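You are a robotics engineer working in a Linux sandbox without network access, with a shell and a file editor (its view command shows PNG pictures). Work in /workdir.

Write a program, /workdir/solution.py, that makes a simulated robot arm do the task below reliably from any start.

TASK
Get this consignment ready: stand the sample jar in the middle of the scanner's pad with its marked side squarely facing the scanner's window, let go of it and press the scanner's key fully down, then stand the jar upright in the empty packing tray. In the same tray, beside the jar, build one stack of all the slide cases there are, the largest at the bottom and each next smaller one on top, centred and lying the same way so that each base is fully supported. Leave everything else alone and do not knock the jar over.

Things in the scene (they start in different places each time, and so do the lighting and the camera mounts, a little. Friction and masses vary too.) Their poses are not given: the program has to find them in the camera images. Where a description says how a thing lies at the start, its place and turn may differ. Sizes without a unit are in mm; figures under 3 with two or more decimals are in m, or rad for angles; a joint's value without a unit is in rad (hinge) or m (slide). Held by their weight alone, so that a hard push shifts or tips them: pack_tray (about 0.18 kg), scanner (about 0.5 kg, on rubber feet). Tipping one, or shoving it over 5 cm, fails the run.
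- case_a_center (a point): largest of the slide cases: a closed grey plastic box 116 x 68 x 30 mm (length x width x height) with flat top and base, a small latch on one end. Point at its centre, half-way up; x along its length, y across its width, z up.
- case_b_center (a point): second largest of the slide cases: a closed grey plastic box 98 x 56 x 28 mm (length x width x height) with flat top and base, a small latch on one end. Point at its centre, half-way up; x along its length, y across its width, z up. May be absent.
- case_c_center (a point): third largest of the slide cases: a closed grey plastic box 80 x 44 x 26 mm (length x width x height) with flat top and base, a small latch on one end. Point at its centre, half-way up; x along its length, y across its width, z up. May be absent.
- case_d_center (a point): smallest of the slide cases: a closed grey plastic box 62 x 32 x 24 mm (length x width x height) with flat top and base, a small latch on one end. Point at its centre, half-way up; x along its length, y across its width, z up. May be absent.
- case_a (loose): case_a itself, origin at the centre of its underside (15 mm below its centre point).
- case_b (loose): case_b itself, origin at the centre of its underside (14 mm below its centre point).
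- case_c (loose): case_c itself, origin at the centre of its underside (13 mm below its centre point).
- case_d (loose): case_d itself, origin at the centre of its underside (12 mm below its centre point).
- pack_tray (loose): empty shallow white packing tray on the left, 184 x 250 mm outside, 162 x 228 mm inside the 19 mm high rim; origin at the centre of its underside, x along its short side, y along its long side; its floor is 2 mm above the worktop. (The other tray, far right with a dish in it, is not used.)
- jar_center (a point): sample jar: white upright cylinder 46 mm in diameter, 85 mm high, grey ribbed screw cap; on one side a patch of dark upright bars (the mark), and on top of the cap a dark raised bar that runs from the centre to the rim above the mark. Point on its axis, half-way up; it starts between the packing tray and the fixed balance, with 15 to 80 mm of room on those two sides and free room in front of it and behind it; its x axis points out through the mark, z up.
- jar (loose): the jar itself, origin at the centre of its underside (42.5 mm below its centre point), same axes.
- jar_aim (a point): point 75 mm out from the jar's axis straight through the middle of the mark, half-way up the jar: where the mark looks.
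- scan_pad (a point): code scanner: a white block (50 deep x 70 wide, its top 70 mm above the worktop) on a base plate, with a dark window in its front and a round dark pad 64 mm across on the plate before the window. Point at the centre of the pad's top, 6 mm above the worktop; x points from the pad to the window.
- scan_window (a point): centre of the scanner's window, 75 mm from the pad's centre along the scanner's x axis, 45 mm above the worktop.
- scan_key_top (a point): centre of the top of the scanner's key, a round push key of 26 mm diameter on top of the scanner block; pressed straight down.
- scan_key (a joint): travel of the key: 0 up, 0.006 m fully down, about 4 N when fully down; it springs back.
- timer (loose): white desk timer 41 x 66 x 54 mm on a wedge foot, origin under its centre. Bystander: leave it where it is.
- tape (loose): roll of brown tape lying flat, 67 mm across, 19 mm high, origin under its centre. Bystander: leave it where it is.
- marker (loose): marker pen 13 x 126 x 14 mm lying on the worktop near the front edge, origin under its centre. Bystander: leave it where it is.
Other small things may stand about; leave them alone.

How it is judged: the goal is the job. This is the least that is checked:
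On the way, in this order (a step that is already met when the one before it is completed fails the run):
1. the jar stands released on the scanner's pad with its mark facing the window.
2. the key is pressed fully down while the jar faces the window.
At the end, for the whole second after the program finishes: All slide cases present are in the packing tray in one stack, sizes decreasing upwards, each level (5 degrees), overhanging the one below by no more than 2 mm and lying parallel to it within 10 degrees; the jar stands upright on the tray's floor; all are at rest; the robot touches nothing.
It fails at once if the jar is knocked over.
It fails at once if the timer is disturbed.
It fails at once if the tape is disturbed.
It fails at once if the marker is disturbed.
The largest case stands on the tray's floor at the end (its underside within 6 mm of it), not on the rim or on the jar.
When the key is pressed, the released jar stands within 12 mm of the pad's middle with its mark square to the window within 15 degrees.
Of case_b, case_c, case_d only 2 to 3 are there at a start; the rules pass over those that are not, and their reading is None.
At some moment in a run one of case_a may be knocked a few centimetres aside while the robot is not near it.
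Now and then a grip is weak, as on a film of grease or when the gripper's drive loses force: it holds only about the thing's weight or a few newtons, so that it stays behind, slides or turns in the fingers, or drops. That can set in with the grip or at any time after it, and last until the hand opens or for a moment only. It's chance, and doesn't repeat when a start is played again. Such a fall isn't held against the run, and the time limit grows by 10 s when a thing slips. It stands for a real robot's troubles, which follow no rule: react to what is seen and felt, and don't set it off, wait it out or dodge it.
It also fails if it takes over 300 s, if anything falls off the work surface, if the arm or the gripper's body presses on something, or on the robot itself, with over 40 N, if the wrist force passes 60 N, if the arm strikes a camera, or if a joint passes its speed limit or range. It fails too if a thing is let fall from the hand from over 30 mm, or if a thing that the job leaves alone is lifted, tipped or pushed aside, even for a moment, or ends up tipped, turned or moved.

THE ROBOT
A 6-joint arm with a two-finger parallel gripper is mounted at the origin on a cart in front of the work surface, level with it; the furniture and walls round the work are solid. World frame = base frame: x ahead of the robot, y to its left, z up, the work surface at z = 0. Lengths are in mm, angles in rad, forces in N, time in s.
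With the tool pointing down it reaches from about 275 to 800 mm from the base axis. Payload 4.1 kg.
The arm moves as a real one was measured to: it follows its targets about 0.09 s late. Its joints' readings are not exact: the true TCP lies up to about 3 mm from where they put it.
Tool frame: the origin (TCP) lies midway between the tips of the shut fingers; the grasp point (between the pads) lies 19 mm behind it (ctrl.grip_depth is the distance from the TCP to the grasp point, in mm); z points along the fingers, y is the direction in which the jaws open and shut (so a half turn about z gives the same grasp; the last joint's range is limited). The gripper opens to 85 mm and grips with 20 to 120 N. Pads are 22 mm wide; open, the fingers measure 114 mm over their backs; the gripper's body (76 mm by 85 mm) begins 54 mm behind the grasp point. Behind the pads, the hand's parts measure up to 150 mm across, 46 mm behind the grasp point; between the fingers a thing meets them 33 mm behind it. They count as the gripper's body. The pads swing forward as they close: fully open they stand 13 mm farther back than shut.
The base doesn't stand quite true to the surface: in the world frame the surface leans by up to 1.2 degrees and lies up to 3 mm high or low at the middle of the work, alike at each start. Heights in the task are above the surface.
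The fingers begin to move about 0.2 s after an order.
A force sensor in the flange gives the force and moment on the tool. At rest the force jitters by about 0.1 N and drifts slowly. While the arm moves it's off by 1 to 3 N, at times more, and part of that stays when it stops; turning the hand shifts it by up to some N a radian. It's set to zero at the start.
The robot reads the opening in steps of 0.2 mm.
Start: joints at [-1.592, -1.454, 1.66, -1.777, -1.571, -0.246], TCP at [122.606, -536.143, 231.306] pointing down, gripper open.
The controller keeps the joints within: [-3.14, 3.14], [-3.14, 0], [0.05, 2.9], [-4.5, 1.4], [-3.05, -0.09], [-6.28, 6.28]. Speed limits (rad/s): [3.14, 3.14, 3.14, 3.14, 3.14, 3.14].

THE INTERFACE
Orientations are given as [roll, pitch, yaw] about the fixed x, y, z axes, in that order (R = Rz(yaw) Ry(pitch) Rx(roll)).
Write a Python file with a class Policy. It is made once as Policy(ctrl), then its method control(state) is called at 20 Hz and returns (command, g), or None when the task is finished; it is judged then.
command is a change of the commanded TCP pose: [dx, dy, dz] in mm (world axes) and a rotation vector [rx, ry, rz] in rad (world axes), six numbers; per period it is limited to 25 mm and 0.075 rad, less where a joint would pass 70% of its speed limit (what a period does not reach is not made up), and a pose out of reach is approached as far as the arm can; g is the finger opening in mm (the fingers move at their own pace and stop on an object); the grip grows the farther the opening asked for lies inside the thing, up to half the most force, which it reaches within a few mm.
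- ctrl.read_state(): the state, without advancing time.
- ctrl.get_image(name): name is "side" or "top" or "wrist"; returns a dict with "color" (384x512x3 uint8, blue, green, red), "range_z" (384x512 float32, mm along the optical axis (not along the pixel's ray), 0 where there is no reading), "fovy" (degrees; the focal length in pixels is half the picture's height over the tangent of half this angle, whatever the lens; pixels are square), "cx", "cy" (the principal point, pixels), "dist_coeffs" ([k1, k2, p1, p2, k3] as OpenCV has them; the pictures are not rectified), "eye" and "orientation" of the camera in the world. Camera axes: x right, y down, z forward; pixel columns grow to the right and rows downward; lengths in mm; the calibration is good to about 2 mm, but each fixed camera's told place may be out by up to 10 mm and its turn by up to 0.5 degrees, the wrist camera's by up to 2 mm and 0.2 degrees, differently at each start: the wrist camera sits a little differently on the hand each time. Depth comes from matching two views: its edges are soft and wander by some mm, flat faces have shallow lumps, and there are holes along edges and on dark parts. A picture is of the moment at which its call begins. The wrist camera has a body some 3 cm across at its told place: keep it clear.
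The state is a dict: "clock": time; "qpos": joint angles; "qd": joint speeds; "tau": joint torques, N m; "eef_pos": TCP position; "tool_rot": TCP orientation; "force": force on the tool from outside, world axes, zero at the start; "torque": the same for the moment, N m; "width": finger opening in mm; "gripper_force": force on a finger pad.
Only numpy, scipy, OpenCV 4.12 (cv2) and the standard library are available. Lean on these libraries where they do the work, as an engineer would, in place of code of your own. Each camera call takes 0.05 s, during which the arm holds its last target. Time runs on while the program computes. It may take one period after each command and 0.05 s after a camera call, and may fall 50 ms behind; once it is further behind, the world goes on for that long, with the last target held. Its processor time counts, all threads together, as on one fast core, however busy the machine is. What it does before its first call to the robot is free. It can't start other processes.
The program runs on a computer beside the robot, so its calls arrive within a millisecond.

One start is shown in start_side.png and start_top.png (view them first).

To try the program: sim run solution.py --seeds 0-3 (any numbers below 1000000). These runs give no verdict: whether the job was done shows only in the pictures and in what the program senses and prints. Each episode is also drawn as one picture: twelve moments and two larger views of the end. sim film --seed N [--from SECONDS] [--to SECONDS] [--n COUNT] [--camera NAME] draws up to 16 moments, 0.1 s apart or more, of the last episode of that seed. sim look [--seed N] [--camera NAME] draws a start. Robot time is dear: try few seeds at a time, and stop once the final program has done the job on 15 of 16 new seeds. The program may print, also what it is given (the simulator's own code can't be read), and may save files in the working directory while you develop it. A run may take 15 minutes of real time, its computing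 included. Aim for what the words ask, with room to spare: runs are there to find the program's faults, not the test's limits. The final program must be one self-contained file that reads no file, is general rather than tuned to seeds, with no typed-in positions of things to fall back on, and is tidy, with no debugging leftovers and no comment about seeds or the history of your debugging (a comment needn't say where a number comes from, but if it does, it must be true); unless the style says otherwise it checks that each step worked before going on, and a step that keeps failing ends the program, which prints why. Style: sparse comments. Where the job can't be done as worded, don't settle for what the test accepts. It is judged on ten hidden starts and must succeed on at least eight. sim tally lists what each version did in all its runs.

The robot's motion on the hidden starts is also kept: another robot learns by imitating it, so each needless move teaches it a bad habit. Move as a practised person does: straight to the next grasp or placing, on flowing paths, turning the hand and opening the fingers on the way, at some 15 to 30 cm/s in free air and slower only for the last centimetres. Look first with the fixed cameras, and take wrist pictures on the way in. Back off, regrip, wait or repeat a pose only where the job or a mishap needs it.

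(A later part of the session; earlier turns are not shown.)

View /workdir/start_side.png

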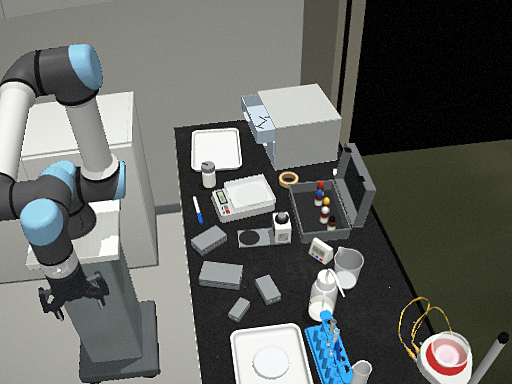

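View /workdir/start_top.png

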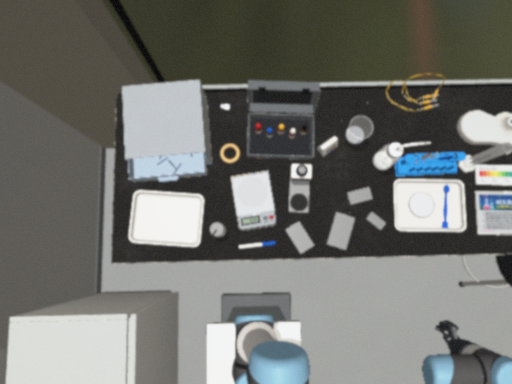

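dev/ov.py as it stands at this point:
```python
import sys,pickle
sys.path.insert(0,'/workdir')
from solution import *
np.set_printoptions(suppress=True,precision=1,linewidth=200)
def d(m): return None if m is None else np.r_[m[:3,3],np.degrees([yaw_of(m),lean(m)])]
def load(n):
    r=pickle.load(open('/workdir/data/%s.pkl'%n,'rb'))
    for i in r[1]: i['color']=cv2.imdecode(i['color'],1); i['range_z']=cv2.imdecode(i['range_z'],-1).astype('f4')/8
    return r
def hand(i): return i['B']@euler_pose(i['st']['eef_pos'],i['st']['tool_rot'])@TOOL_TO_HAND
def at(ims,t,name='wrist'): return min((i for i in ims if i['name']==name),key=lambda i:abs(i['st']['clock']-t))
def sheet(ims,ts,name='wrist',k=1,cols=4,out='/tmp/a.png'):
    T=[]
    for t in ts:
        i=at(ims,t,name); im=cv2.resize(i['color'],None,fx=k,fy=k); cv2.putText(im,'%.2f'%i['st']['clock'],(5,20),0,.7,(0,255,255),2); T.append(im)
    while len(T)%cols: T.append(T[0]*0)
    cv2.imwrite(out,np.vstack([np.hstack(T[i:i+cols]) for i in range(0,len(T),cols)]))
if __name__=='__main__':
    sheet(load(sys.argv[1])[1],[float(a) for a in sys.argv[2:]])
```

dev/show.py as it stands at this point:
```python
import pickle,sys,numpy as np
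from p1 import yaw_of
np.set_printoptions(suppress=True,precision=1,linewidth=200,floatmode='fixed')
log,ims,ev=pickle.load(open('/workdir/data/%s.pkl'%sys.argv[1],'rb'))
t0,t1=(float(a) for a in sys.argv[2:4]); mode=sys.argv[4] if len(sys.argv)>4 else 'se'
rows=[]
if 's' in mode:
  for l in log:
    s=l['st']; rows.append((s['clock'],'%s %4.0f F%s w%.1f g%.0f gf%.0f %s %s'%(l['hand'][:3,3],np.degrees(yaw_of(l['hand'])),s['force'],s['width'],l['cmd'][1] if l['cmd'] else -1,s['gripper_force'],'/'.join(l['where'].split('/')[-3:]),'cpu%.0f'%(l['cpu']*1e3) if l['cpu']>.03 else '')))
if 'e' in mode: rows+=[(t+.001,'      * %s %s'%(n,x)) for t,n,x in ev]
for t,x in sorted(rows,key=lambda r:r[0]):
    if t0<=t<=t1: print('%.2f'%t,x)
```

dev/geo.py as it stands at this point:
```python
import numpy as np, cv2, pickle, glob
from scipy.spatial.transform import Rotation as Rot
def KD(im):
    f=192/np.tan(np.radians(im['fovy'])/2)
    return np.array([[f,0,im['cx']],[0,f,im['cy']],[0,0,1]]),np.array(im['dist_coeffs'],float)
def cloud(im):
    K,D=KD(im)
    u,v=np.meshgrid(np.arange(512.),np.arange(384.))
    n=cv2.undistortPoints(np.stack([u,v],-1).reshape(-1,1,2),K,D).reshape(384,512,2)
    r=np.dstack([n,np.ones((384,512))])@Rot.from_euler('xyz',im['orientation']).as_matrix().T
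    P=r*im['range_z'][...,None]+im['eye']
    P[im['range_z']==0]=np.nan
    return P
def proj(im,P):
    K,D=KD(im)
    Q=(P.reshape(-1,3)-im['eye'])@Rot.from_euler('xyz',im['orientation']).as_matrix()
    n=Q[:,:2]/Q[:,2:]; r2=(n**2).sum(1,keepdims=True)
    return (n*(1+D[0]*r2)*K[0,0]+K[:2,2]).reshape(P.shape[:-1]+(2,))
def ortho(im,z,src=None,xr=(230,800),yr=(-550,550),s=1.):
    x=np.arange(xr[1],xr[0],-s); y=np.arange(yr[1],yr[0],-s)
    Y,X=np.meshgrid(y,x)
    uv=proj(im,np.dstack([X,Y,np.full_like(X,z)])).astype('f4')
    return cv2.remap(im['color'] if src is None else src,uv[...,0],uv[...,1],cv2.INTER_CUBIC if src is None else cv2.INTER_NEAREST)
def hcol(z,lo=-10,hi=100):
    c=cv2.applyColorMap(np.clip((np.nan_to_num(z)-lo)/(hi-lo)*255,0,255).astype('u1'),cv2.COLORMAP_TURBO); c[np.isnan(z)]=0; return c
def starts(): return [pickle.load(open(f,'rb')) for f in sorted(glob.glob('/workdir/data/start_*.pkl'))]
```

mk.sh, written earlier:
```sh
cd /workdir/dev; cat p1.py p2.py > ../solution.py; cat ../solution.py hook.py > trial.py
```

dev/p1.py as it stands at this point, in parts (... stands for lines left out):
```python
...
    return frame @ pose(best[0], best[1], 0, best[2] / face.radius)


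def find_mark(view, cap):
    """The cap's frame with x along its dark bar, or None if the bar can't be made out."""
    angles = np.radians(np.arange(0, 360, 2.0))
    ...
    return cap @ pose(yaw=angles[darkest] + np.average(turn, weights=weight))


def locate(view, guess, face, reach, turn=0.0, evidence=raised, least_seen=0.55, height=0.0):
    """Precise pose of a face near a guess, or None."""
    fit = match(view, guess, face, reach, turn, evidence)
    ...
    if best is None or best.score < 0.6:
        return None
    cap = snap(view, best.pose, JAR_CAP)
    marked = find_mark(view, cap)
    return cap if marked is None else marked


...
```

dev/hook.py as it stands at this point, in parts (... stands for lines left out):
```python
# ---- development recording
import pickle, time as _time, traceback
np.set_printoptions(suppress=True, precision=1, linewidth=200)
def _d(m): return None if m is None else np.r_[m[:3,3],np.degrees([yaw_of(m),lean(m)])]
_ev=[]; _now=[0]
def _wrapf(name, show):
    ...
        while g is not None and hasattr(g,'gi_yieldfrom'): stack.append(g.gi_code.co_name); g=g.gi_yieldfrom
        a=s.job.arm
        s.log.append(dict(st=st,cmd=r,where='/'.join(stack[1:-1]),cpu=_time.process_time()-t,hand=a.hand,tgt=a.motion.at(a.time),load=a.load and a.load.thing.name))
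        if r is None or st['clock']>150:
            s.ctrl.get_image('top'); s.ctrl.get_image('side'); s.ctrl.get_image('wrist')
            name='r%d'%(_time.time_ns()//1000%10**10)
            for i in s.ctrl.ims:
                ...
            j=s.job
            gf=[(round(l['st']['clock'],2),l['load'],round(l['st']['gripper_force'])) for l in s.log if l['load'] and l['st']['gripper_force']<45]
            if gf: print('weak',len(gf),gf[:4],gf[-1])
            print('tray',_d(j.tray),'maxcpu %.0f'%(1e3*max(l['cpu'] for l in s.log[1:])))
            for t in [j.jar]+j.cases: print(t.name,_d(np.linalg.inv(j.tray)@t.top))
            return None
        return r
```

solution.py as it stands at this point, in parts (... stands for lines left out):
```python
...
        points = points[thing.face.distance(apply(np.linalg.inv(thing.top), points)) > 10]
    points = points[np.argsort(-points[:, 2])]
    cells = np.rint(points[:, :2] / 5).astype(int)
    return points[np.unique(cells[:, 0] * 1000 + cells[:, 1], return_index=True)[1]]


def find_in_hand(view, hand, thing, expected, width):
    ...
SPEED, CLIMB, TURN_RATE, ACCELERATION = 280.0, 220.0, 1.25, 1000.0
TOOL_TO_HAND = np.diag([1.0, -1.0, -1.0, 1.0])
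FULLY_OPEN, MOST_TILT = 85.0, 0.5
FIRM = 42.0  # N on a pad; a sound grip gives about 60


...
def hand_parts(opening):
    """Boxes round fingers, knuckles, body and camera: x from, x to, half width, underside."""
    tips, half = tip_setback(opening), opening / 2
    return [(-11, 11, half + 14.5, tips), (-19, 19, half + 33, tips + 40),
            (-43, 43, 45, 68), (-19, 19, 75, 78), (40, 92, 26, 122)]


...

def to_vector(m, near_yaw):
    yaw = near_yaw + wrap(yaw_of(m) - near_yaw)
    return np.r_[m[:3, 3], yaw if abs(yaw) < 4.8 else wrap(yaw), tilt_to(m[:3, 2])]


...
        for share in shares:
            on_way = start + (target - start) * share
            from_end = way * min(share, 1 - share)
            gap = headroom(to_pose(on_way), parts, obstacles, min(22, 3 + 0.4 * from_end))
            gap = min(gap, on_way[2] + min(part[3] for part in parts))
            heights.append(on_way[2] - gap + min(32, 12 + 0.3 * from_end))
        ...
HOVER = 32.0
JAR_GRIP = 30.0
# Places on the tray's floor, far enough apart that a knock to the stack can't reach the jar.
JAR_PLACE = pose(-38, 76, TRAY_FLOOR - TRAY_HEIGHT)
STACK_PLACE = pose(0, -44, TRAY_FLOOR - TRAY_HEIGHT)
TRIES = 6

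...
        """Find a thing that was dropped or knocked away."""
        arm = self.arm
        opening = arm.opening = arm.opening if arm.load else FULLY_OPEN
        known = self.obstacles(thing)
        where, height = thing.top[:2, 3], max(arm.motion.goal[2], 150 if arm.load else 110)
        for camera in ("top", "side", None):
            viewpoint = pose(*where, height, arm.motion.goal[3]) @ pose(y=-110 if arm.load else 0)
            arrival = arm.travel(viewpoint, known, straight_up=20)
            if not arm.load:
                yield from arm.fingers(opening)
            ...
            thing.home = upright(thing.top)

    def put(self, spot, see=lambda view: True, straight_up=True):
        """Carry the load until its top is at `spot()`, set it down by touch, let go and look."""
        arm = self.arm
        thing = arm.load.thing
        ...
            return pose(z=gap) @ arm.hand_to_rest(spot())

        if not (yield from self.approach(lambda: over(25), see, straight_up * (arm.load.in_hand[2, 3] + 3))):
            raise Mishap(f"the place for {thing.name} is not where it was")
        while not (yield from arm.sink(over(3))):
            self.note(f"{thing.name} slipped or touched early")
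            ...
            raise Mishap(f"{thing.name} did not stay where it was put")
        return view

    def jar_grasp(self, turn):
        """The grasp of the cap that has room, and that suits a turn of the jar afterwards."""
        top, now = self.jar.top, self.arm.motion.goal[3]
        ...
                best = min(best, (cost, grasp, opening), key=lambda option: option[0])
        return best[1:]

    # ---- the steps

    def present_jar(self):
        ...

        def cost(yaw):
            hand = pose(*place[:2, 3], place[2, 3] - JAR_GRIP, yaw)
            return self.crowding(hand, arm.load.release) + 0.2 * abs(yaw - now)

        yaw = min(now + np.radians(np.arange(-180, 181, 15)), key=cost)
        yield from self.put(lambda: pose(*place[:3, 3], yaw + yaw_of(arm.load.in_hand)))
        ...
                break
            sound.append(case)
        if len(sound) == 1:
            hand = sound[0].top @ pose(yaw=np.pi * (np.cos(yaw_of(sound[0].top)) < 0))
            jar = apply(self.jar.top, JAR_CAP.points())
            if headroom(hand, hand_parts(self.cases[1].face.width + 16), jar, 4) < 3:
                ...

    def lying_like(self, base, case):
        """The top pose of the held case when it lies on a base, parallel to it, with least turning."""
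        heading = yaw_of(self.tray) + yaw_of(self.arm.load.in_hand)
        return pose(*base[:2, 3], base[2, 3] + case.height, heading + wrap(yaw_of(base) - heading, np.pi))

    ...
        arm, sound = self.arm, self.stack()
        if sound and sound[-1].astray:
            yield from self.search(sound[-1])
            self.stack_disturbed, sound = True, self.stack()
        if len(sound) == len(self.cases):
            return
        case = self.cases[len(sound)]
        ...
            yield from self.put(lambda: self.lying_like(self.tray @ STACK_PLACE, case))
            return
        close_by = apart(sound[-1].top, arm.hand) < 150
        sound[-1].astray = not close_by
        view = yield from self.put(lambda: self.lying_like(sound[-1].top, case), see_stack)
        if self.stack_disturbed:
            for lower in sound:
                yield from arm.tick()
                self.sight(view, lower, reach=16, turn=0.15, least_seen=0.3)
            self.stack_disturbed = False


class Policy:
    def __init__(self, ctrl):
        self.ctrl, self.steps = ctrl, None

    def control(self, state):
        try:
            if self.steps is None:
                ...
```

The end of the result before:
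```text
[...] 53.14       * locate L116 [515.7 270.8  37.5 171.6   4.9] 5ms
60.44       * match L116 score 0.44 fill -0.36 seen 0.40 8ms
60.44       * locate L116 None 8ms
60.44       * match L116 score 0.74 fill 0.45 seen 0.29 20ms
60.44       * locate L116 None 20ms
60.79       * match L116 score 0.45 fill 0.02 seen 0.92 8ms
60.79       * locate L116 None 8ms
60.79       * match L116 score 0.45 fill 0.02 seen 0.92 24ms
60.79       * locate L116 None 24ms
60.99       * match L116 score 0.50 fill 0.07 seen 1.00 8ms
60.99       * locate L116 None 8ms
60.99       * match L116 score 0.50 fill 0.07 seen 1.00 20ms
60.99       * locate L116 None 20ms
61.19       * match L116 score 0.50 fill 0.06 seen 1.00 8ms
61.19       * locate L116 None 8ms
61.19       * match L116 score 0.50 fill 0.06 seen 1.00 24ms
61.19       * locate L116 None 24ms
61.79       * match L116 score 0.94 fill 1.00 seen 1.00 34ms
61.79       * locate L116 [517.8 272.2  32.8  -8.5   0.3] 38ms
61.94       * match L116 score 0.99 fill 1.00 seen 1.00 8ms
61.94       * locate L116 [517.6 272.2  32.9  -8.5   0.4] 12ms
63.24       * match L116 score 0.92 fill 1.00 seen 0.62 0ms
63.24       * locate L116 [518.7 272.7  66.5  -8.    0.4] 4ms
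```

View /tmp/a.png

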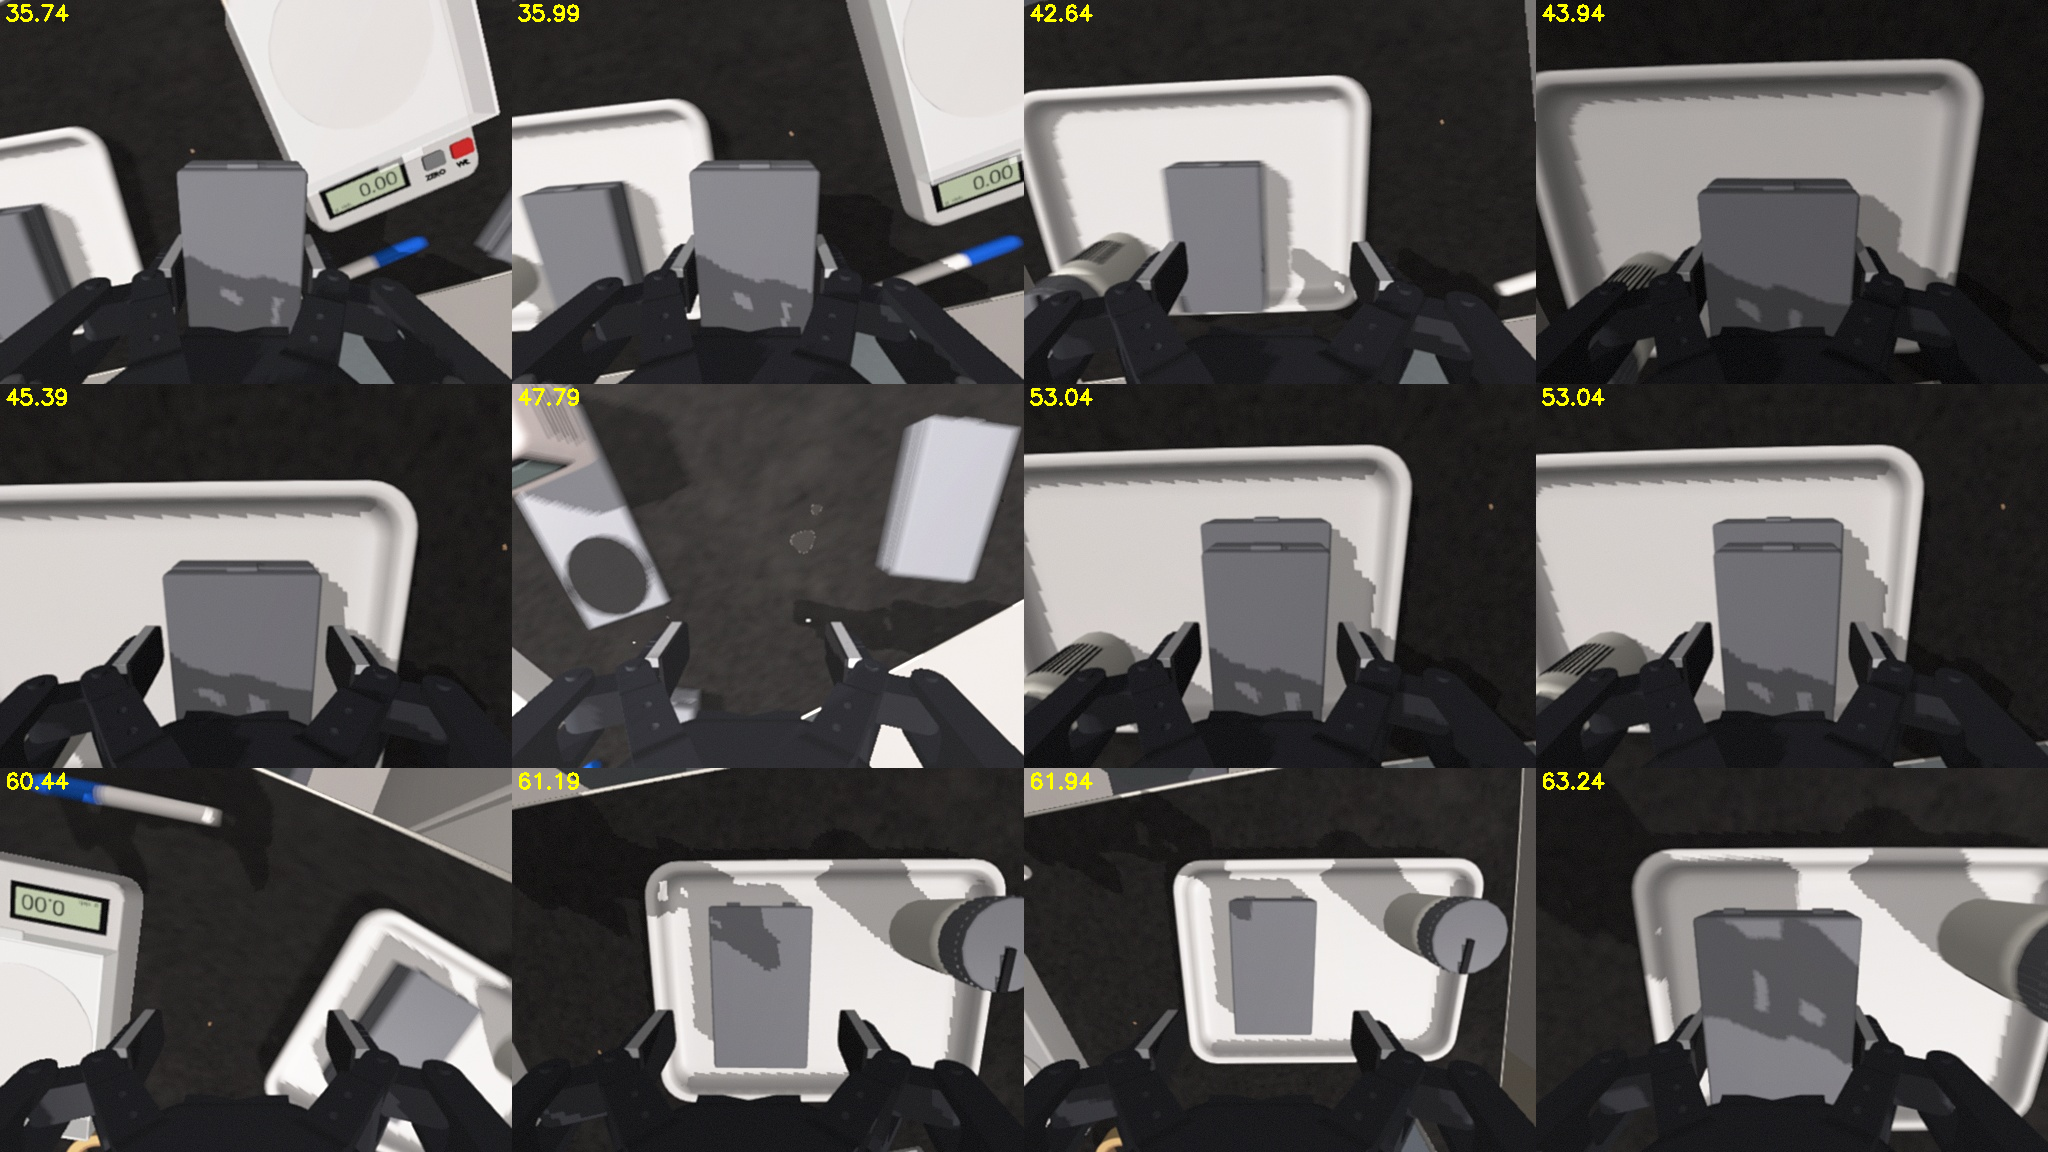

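View /workdir/pics/part_0_8.png

```bash
cd /workdir/dev; python3 - <<'E'
from ov import *
log,ims,ev=load('r2375971947')
sheet(ims,[2.9,3.3,4.4,5],cols=4)
a=cv2.imread('/tmp/a.png')
im=np.zeros((600,2048,3),'u1')
for n in ('r2375971947','r2856961612'):
  for i in load(n)[1]:
    if i['name']=='wrist' and i['st']['clock']<8:
        P=View('wrist',i,i['B']).cloud(1)[0]; H=hand(i); q=apply(np.linalg.inv(H),P); P=P[~((q[:,2]>-5)&(np.hypot(q[:,0],q[:,1])<85)&(abs(q[:,0])<30))]
        Q=P[(P[:,1]>140)&(P[:,1]<200)]; im[(590-Q[:,2]*3).astype(int).clip(0,599),((Q[:,0]-500)*3).astype(int).clip(0,1000)]=255
        Q=P[(P[:,2]>100)]; im[(600-(Q[:,0]-550)*3).astype(int).clip(0,599),(2047-(Q[:,1]-50)*3).astype(int).clip(1024,2047)]=255
im[:,0:1024:60]=(0,0,200); im[590::-60,:1024]=(0,0,200); im[599::-60,1024:]=(0,0,200); im[:,2047:1024:-60]=(0,0,200)
cv2.imwrite('/tmp/a.png',np.vstack([a,im]))
E
python3 show.py r2375971947 3.2 4.8 s
```

View /tmp/a.png

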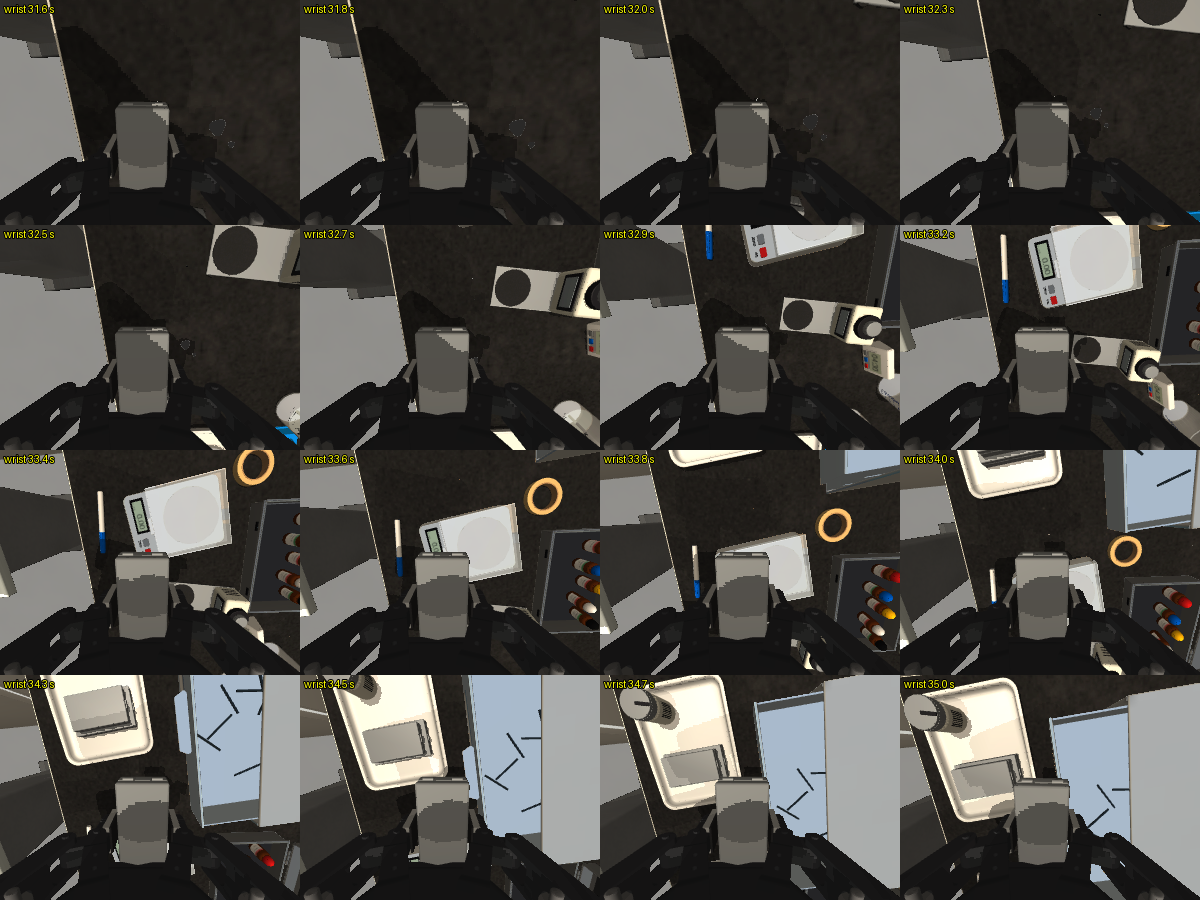

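```text
3.24 [557.0  97.7 129.1]    6 F[-1.0 -3.1  1.2] w63.1 g63 gf0 pick/approach/until 
3.29 [565.3 109.4 127.0]    8 F[-1.6 -2.8  2.1] w63.1 g63 gf0 pick/approach/until 
3.34 [573.2 120.6 125.0]   10 F[-1.3 -2.4  0.2] w63.1 g63 gf0 pick/approach/look 
3.39 [580.7 131.4 123.0]   12 F[-1.1 -4.3  0.4] w63.1 g63 gf0 present_jar/pick/until 
3.49 [591.8 147.9 119.5]   14 F[-2.3 -4.3 -0.0] w63.1 g63 gf0 present_jar/pick/until 
3.54 [595.9 153.5 117.3]   15 F[-0.4 -3.0  0.7] w63.1 g63 gf0 present_jar/pick/until 
3.59 [599.2 158.2 113.7]   16 F[-1.2 -2.1  1.0] w63.1 g63 gf0 present_jar/pick/until 
3.64 [601.2 161.0 108.2]   16 F[-0.8 -2.3  0.7] w63.1 g63 gf0 present_jar/pick/until 
3.69 [602.2 162.3 100.9]   17 F[-0.2 -2.4  1.4] w63.1 g63 gf0 present_jar/pick/until 
3.74 [602.6 162.8  92.0]   17 F[-0.5 -3.5  0.1] w63.1 g63 gf0 present_jar/pick/until 
3.79 [602.6 162.9  82.3]   17 F[ 0.1 -4.0 -0.2] w63.1 g63 gf0 present_jar/pick/until 
3.84 [602.4 162.9  73.1]   17 F[-1.4 -3.8 -0.9] w63.1 g63 gf0 present_jar/pick/until 
3.89 [602.3 162.8  65.3]   17 F[-0.8 -2.3 -1.5] w63.1 g30 gf0 present_jar/pick/fingers 
3.94 [602.2 162.8  59.7]   17 F[-1.4 -3.3 -0.7] w63.1 g30 gf0 present_jar/pick/fingers 
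3.99 [602.2 162.8  56.4]   17 F[-1.1 -3.1 -0.3] w63.1 g30 gf0 present_jar/pick/fingers 
4.04 [602.2 162.8  54.9]   17 F[-0.4 -3.6  0.5] w63.1 g30 gf0 present_jar/pick/fingers 
4.09 [602.3 162.8  54.4]   17 F[-0.8 -3.6  0.1] w63.1 g30 gf0 present_jar/pick/fingers 
4.14 [602.4 162.8  54.4]   17 F[-0.8 -3.4  0.2] w57.1 g30 gf0 present_jar/pick/fingers 
4.19 [602.4 162.9  54.4]   17 F[-0.9 -3.3  0.6] w49.8 g30 gf0 present_jar/pick/fingers 
4.24 [602.7 162.8  54.8]   17 F[-0.2 -4.2  2.2] w44.5 g30 gf61 present_jar/pick/fingers 
4.29 [602.7 162.9  54.8]   17 F[-0.2 -3.2  3.3] w44.5 g30 gf62 put/approach/until 
4.34 [602.7 162.8  54.8]   17 F[-0.0 -3.2  3.0] w44.5 g30 gf62 put/approach/until 
4.39 [602.6 162.9  54.9]   17 F[-0.9 -3.3 -0.7] w44.5 g30 gf61 put/approach/until 
4.44 [602.3 162.8  55.5]   17 F[-0.7 -3.0 -1.8] w44.5 g30 gf61 put/approach/until 
4.49 [602.1 162.9  57.6]   17 F[-1.2 -2.6 -2.1] w44.5 g30 gf61 put/approach/until 
4.54 [602.1 162.9  61.8]   17 F[-1.2 -3.5 -3.0] w44.5 g30 gf61 put/approach/until 
4.59 [602.1 162.8  68.2]   17 F[-0.3 -4.4 -2.8] w44.5 g30 gf61 put/approach/until 
4.64 [602.1 162.8  76.6]   17 F[-0.4 -2.7 -2.9] w44.5 g30 gf61 put/approach/look 
4.69 [602.2 162.8  87.0]   17 F[-0.5 -2.6 -4.1] w44.5 g30 gf61 put/approach/until 
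4.79 [602.8 162.2 108.2]   17 F[-0.6 -2.5 -3.8] w44.5 g30 gf61 put/approach/until
```

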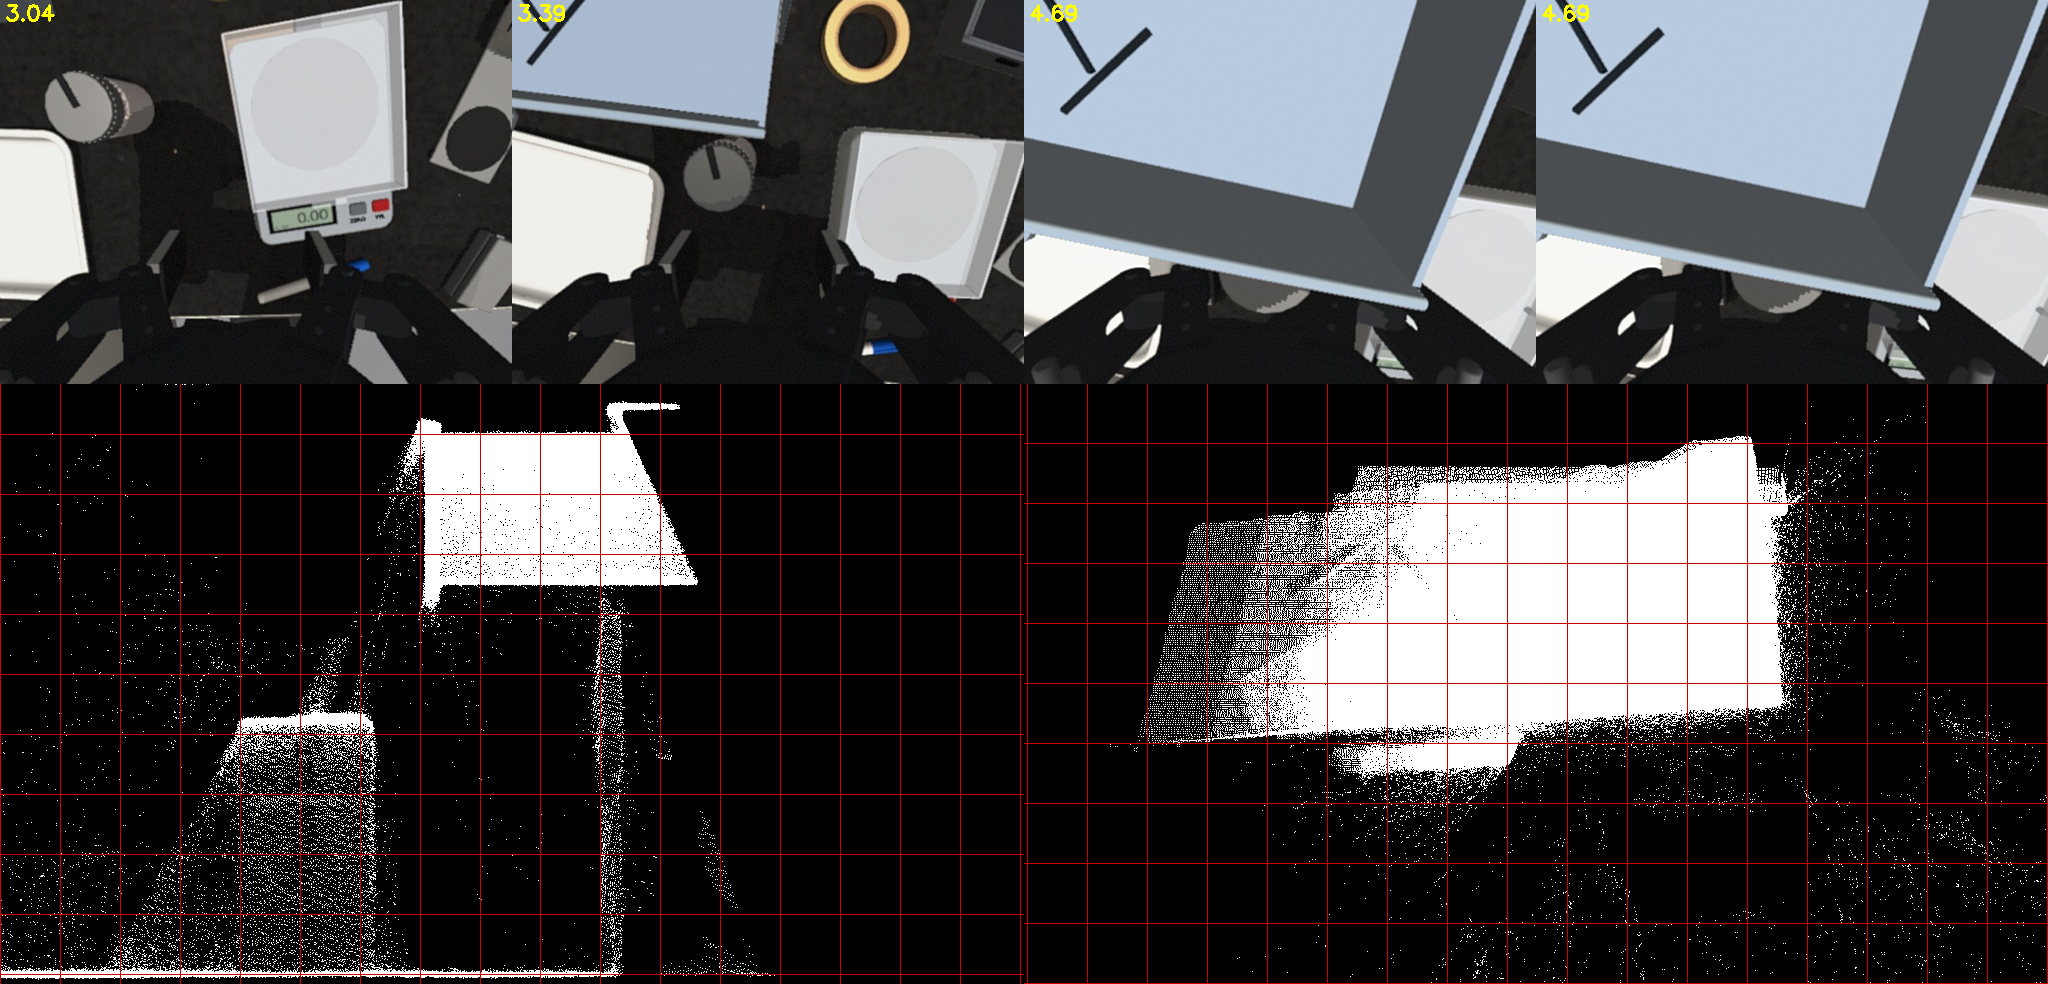

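```bash
cd /workdir/dev; python3 - <<'E'
def rep(s,a,b):
    assert s.count(a)==1,(s.count(a),a)
    return s.replace(a,b)
s=open('p1.py').read()
a=s.index("def find_mark("); b=s.index("def locate(")
s=s[:a]+'''def find_mark(view, cap, least_contrast=0.35):
    """The cap's frame with x along its dark bar, or None if the bar can't be made out."""
    angles = np.radians(np.arange(0, 360, 2.0))
    along = np.c_[np.cos(angles), np.sin(angles), 0 * angles][:, None]
    across = np.cross([0, 0, 1], along) * 2.5 * view.cell
    strips = [view.sample(cap @ pose(z=1.5), along * np.arange(6.0, 19)[:, None] + side * across)
              for side in (0, -1, 1)]
    (bar, left, right), rises = zip(*strips)
    shown = ~(np.array(rises) > view.band + 3).any(0)
    contrast = np.sum((1 - bar / (np.minimum(left, right) + 1)) * shown, 1) / np.maximum(shown.sum(1), 8)
    best = np.argmax(contrast)
    if contrast[best] <= least_contrast:
        return None
    turn = wrap(angles - angles[best])
    weight = np.maximum(contrast - contrast[best] / 2, 0) * (np.abs(turn) < 0.5)
    return cap @ pose(yaw=angles[best] + np.average(turn, weights=weight))


'''+s[b:]
s=rep(s,"marked = find_mark(view, cap)\n","marked = find_mark(view, cap, 0.0)\n")
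open('p1.py','w').write(s)

s=open('p2.py').read()
s=rep(s,'''    return points[np.unique(cells[:, 0] * 1000 + cells[:, 1], return_index=True)[1]]
''','''    points = points[np.unique(cells[:, 0] * 1000 + cells[:, 1], return_index=True)[1]]
    # Thin upright walls read too low, and a tilted hand can meet them below their top.
    tall = points[:, 2] > 110
    points[tall, 2] += 25
    return np.vstack([points, points[tall] * [1, 1, 0.62]])
''')
s=rep(s,"(-19, 19, half + 33, tips + 40),\n            (-43, 43, 45, 68), (-19, 19, 75, 78), (40, 92, 26, 122)]","(-19, 19, half + 31, tips + 42),\n            (-39, 39, 44, 70), (-19, 19, 75, 78), (39, 90, 25, 124)]")
s=rep(s,"yaw if abs(yaw) < 4.8 else wrap(yaw)","yaw if -5.3 < yaw < 1.5 else HEADING + wrap(yaw - HEADING)")
s=rep(s,"FIRM = 42.0","HEADING = -np.pi  # the preferred yaw: the wrist camera on the robot's side, away from tall things\nFIRM = 42.0")
s=rep(s,"min(22, 3 + 0.4 * from_end)","min(18, 3 + 0.25 * from_end)")
s=rep(s,"JAR_PLACE = pose(-38, 76,","JAR_PLACE = pose(-42, 78,")
s=rep(s,"STACK_PLACE = pose(0, -44,","STACK_PLACE = pose(0, -46,")
s=rep(s,'''            viewpoint = pose(*where, height, arm.motion.goal[3]) @ pose(y=-110 if arm.load else 0)
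''','''            viewpoint = pose(where[0], where[1] - (110 if arm.load else 0), height, arm.motion.goal[3])
            viewpoint[2, 3] += max(0.0, 15 - headroom(viewpoint, arm.parts(), known, 12))
''')
s=rep(s,"        known = self.obstacles(thing)\n","        known, self.stack_disturbed = self.obstacles(thing), True\n")
s=rep(s,'''set it down by touch, let go and look."""''','''set it down by touch and let go.

        Returns a picture of it, or None, with the load still held, if `see` missed the place.
        """''')
s=rep(s,'''            raise Mishap(f"the place for {thing.name} is not where it was")''','''            return None''')
a=s.index("    def jar_grasp("); b=s.index("    # ---- the steps")
s=s[:a]+'''    def roomiest(self, thing, options):
        """The grasp and opening, out of (cost, grasp, opening), that cost least with their crowding."""
        best = np.inf, None, None
        for cost, grasp, opening in sorted(options, key=lambda option: option[0]):
            if cost >= best[0]:
                break
            cost += self.crowding(thing.top @ grasp, opening, thing)
            if cost < best[0]:
                best = cost, grasp, opening
        return best[1:]

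    def jar_grasp(self, turn):
        """A grasp of the cap that suits a turn of the jar afterwards; tilted or shallow if cramped."""
        top, now, options = self.jar.top, self.arm.motion.goal[3], []
        haste = 1.0 if apart(top, self.arm.hand) < 200 else 0.1
        for yaw in now + np.radians(np.arange(-180, 181, 15)):
            swing = max(abs(yaw - HEADING), abs(yaw + turn - HEADING))
            for depth, pitch, extra in ((JAR_GRIP, 0, 0), (22, 0, 0.9), (JAR_GRIP, 0.3, 1.2), (22, 0.3, 2)):
                grasp = pose(z=-depth, yaw=yaw - yaw_of(top)) @ pose(-19 * np.sin(pitch), tilt=(0, pitch))
                options.append((haste * abs(yaw - now) + 0.4 * swing + extra, grasp, JAR_CAP.width + 18))
        return self.roomiest(self.jar, options)

    def case_grasp(self, case):
        """A grasp across a case, near its middle and with little turning."""
        now, options = self.arm.motion.goal[3], []
        depth = case.height - 5 + tip_setback(case.face.width)
        for shift in np.array([0, -1, 1, -2, 2]) * (case.face.length / 2 - 18) / 2:
            for flip in (0, np.pi):
                grasp = pose(shift, 0, -depth, flip)
                yaw = yaw_of(case.top @ grasp)
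                turning = abs(wrap(yaw - now)) + 1.5 * abs(wrap(yaw - yaw_of(self.tray) - HEADING))
                for spare, extra in ((16, 0), (9, 0.7)):
                    options.append((0.4 * turning + abs(shift) / 12 + extra, grasp, case.face.width + spare))
        return self.roomiest(case, options)

'''+s[b:]
s=rep(s,"+ 0.2 * abs(yaw - now)\n","+ 0.2 * abs(yaw - now) + 0.25 * abs(yaw - HEADING)\n")
s=rep(s,"hand = sound[0].top @ pose(yaw=np.pi * (np.cos(yaw_of(sound[0].top)) < 0))","hand = pose(*sound[0].top[:3, 3], HEADING + wrap(yaw_of(sound[0].top), np.pi))")
s=rep(s,"heading = yaw_of(self.tray) + yaw_of(self.arm.load.in_hand)","heading = yaw_of(self.tray) + HEADING + yaw_of(self.arm.load.in_hand)")
s=rep(s,"            self.stack_disturbed, sound = True, self.stack()\n","            sound = self.stack()\n")
a=s.index("        sound[-1].astray = not close_by"); b=s.index("class Policy")
s=s[:a]+'''        view = yield from self.put(lambda: self.lying_like(sound[-1].top, case), see_stack)
        if view is None:
            sound[-1].astray = True
            raise Mishap("the stack is not where it was")
        for lower in sound if self.stack_disturbed else []:
            yield from arm.tick()
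            ledge = match(view, lower.top, lower.face, 16, 0.15)
            if ledge.fill > 0.85 and ledge.seen > 0.3:
                lower.top = snap(view, ledge.pose, lower.face, lower.height)
        self.stack_disturbed = False


'''+s[b:]
open('p2.py','w').write(s)

s=open('hook.py').read()
s=rep(s,"        if r is None or st['clock']>150:\n","""        if np.linalg.norm(st['force'])>32 and not s.id:
            s.id=1; print('FORCE',st['clock'],st['force'],s.log[-1]['where'],_d(a.hand))
        if r is None or st['clock']>150:
""")
s=rep(s,"'maxcpu %.0f'","'pad',[x[:40] for t,n,x in _ev if n=='locate' and x.startswith('L64 [')][-1:],'maxcpu %.0f'")
s=rep(s,"            for t in [j.jar]+j.cases: print(t.name,_d(np.linalg.inv(j.tray)@t.top))","            print(*[t.name[-1]+str(_d(np.linalg.inv(j.tray)@t.top)[:4]) for t in [j.jar]+j.cases])")
open('hook.py','w').write(s)
E
sh mk.sh; cat > t5.py <<'E'
from ov import *
from geo import starts
import time
class C:
    def __init__(s,d): s.d=d
    def get_image(s,n): return s.d[n]
    def read_state(s): return s.d['st']
for k,D in enumerate(starts()):
    j=Job(C(D),D['st']); j.survey(); t=time.process_time()
    turn=wrap(yaw_of(j.pad)-yaw_of(j.jar.top)); g,o=j.jar_grasp(turn); t=time.process_time()-t
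    H=j.jar.top@g; j.arm.opening=o
    T=j.arm.travel(pose(z=62)@H,j.obstacles()); 
    out='%2d jar %s turn %4.0f hand %s crowd %.1f T%.1f %.0fms |'%(k,d(j.jar.top)[:2],np.degrees(turn),d(H)[2:],j.crowding(H,o,j.jar),T,t*1e3)
    for c in j.cases:
        g,o=j.case_grasp(c); out+=' %s %.0f/%.0f/%.1f'%(c.name[-1],g[0,3],o-c.face.width,j.crowding(c.top@g,o,c))
    S=j.tray@STACK_PLACE@pose(z=-2,yaw=np.pi); j.jar.top=j.tray@JAR_PLACE@pose(z=85)
    print(out,'| stack %.1f'%j.crowding(S,84))
E
python3 t5.py
```

```text
 0 jar [499.8 119. ] turn -163 hand [ 55.  -92.1   0. ] crowd 0.0 T3.1 17ms | a 0/16/0.0 b 0/16/0.0 c 0/16/0.0 d 0/16/0.0 | stack 0.3
 1 jar [449.   84.8] turn  -74 hand [  55.  -137.1    0. ] crowd 0.0 T3.0 28ms | a 0/16/0.0 b 0/16/0.0 d 0/16/0.0 | stack 0.0
 2 jar [524.2 148.5] turn -130 hand [  55.  -107.1    0. ] crowd 0.0 T3.3 17ms | a 0/16/0.0 c 0/16/0.3 d 0/16/0.0 | stack 0.8
 3 jar [515.5 141.5] turn  -66 hand [  55.  -152.1    0. ] crowd 0.0 T3.2 17ms | a 0/16/0.0 b 0/16/0.0 c 0/16/0.0 d 0/16/0.3 | stack 0.3
 4 jar [405. 142.] turn -130 hand [  55.  -107.1    0. ] crowd 0.0 T3.1 29ms | a 0/16/0.0 c 0/16/0.0 d 0/16/0.0 | stack 0.8
 5 jar [601.2 162.5] turn  -41 hand [  55.  -152.1   17.2] crowd 0.0 T3.5 94ms | a 0/16/0.0 b 0/16/0.3 c 0/16/0.0 | stack 0.8
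 6 jar [459. 148.] turn   71 hand [ 55.  147.9   0. ] crowd 0.0 T3.2 17ms | a 0/16/0.0 b 0/16/0.0 d 0/16/0.0 | stack 0.3
 7 jar [521.5 104.5] turn  162 hand [ 55.  102.9   0. ] crowd 0.0 T3.1 18ms | a 0/16/0.0 c 0/16/0.0 d 0/16/0.0 | stack 0.8
 8 jar [542.5 118.8] turn  127 hand [ 55.  147.9   0. ] crowd 0.0 T3.2 32ms | a 0/16/0.0 b 0/16/0.0 c 0/16/0.0 | stack 0.8
 9 jar [467.8 101.2] turn   63 hand [ 55.  147.9   0. ] crowd 0.0 T3.0 18ms | a 0/16/0.0 b 0/16/0.0 c 0/16/0.0 d 0/16/0.3 | stack 0.3
10 jar [555.8 119.8] turn  140 hand [ 55.  117.9   0. ] crowd 0.0 T3.3 17ms | a 0/16/0.0 b 0/16/0.0 c 0/16/0.0 d 0/16/0.0 | stack 0.0
11 jar [477. 121.] turn  -87 hand [  55.  -137.1    0. ] crowd 0.0 T3.1 17ms | a 0/16/0.0 b 0/16/0.0 c 0/16/0.0 d 0/16/0.0 | stack 0.3
12 jar [603.  146.8] turn  -44 hand [  55.  -167.1    0. ] crowd 0.8 T3.4 65ms | a 0/16/0.0 b 0/16/0.0 c 0/16/0.0 d 0/16/0.0 | stack 0.8
13 jar [465.  120.5] turn  -33 hand [  55.  -167.1    0. ] crowd 0.0 T3.1 28ms | a 0/16/0.0 b 0/16/0.0 d 0/16/0.0 | stack 0.8
14 jar [592.5 132.2] turn  158 hand [ 55.  177.9   0. ] crowd 0.0 T3.4 46ms | a 0/16/0.0 b 0/16/0.0 c 0/16/0.0 d 0/16/0.0 | stack 0.8
15 jar [404.5 147.2] turn  -94 hand [  55.  -137.1    0. ] crowd 0.0 T3.1 20ms | a 0/16/0.0 c 0/16/0.0 d 0/16/0.0 | stack 0.3
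16 jar [543.5 137.2] turn -115 hand [  55.  -122.1    0. ] crowd 0.0 T3.3 20ms | a 0/16/0.0 b 0/16/0.0 c 0/16/0.0 | stack 0.8
17 jar [506.8 127.5] turn  106 hand [ 55.  132.9   0. ] crowd 0.0 T3.2 28ms | a 0/16/0.0 b 0/16/0.0 d 0/16/0.0 | stack 0.8
18 jar [471.5 104.2] turn  119 hand [ 55.  117.9   0. ] crowd 0.0 T3.1 29ms | a 0/16/0.0 b 0/16/0.0 c 0/16/0.0 d 0/16/0.0 | stack 0.3
19 jar [467.2 177.5] turn   -6 hand [ 55.  177.9   0. ] crowd 0.0 T3.3 17ms | a 0/16/0.0 b 0/16/0.0 d 0/16/0.0 | stack 0.3
20 jar [586.5 106.8] turn   65 hand [  55.  -167.1    0. ] crowd 0.0 T3.3 44ms | a 0/16/0.0 c 0/16/0.0 d 0/16/0.0 | stack 0.3
21 jar [453.8 133. ] turn -112 hand [  55.  -122.1    0. ] crowd 0.0 T3.1 17ms | a 0/16/0.0 b 0/16/0.0 c 0/16/0.0 d 0/16/0.0 | stack 0.3
22 jar [484.  149.8] turn  139 hand [ 55.  117.9   0. ] crowd 0.0 T3.2 17ms | a 0/16/0.0 b 0/16/0.0 c 0/16/0.0 | stack 0.3
23 jar [473.8 137.2] turn   67 hand [ 55.  147.9   0. ] crowd 0.0 T3.2 17ms | a 0/16/0.0 b 0/16/0.0 c 0/16/0.0 d 0/16/0.0 | stack 0.3
```

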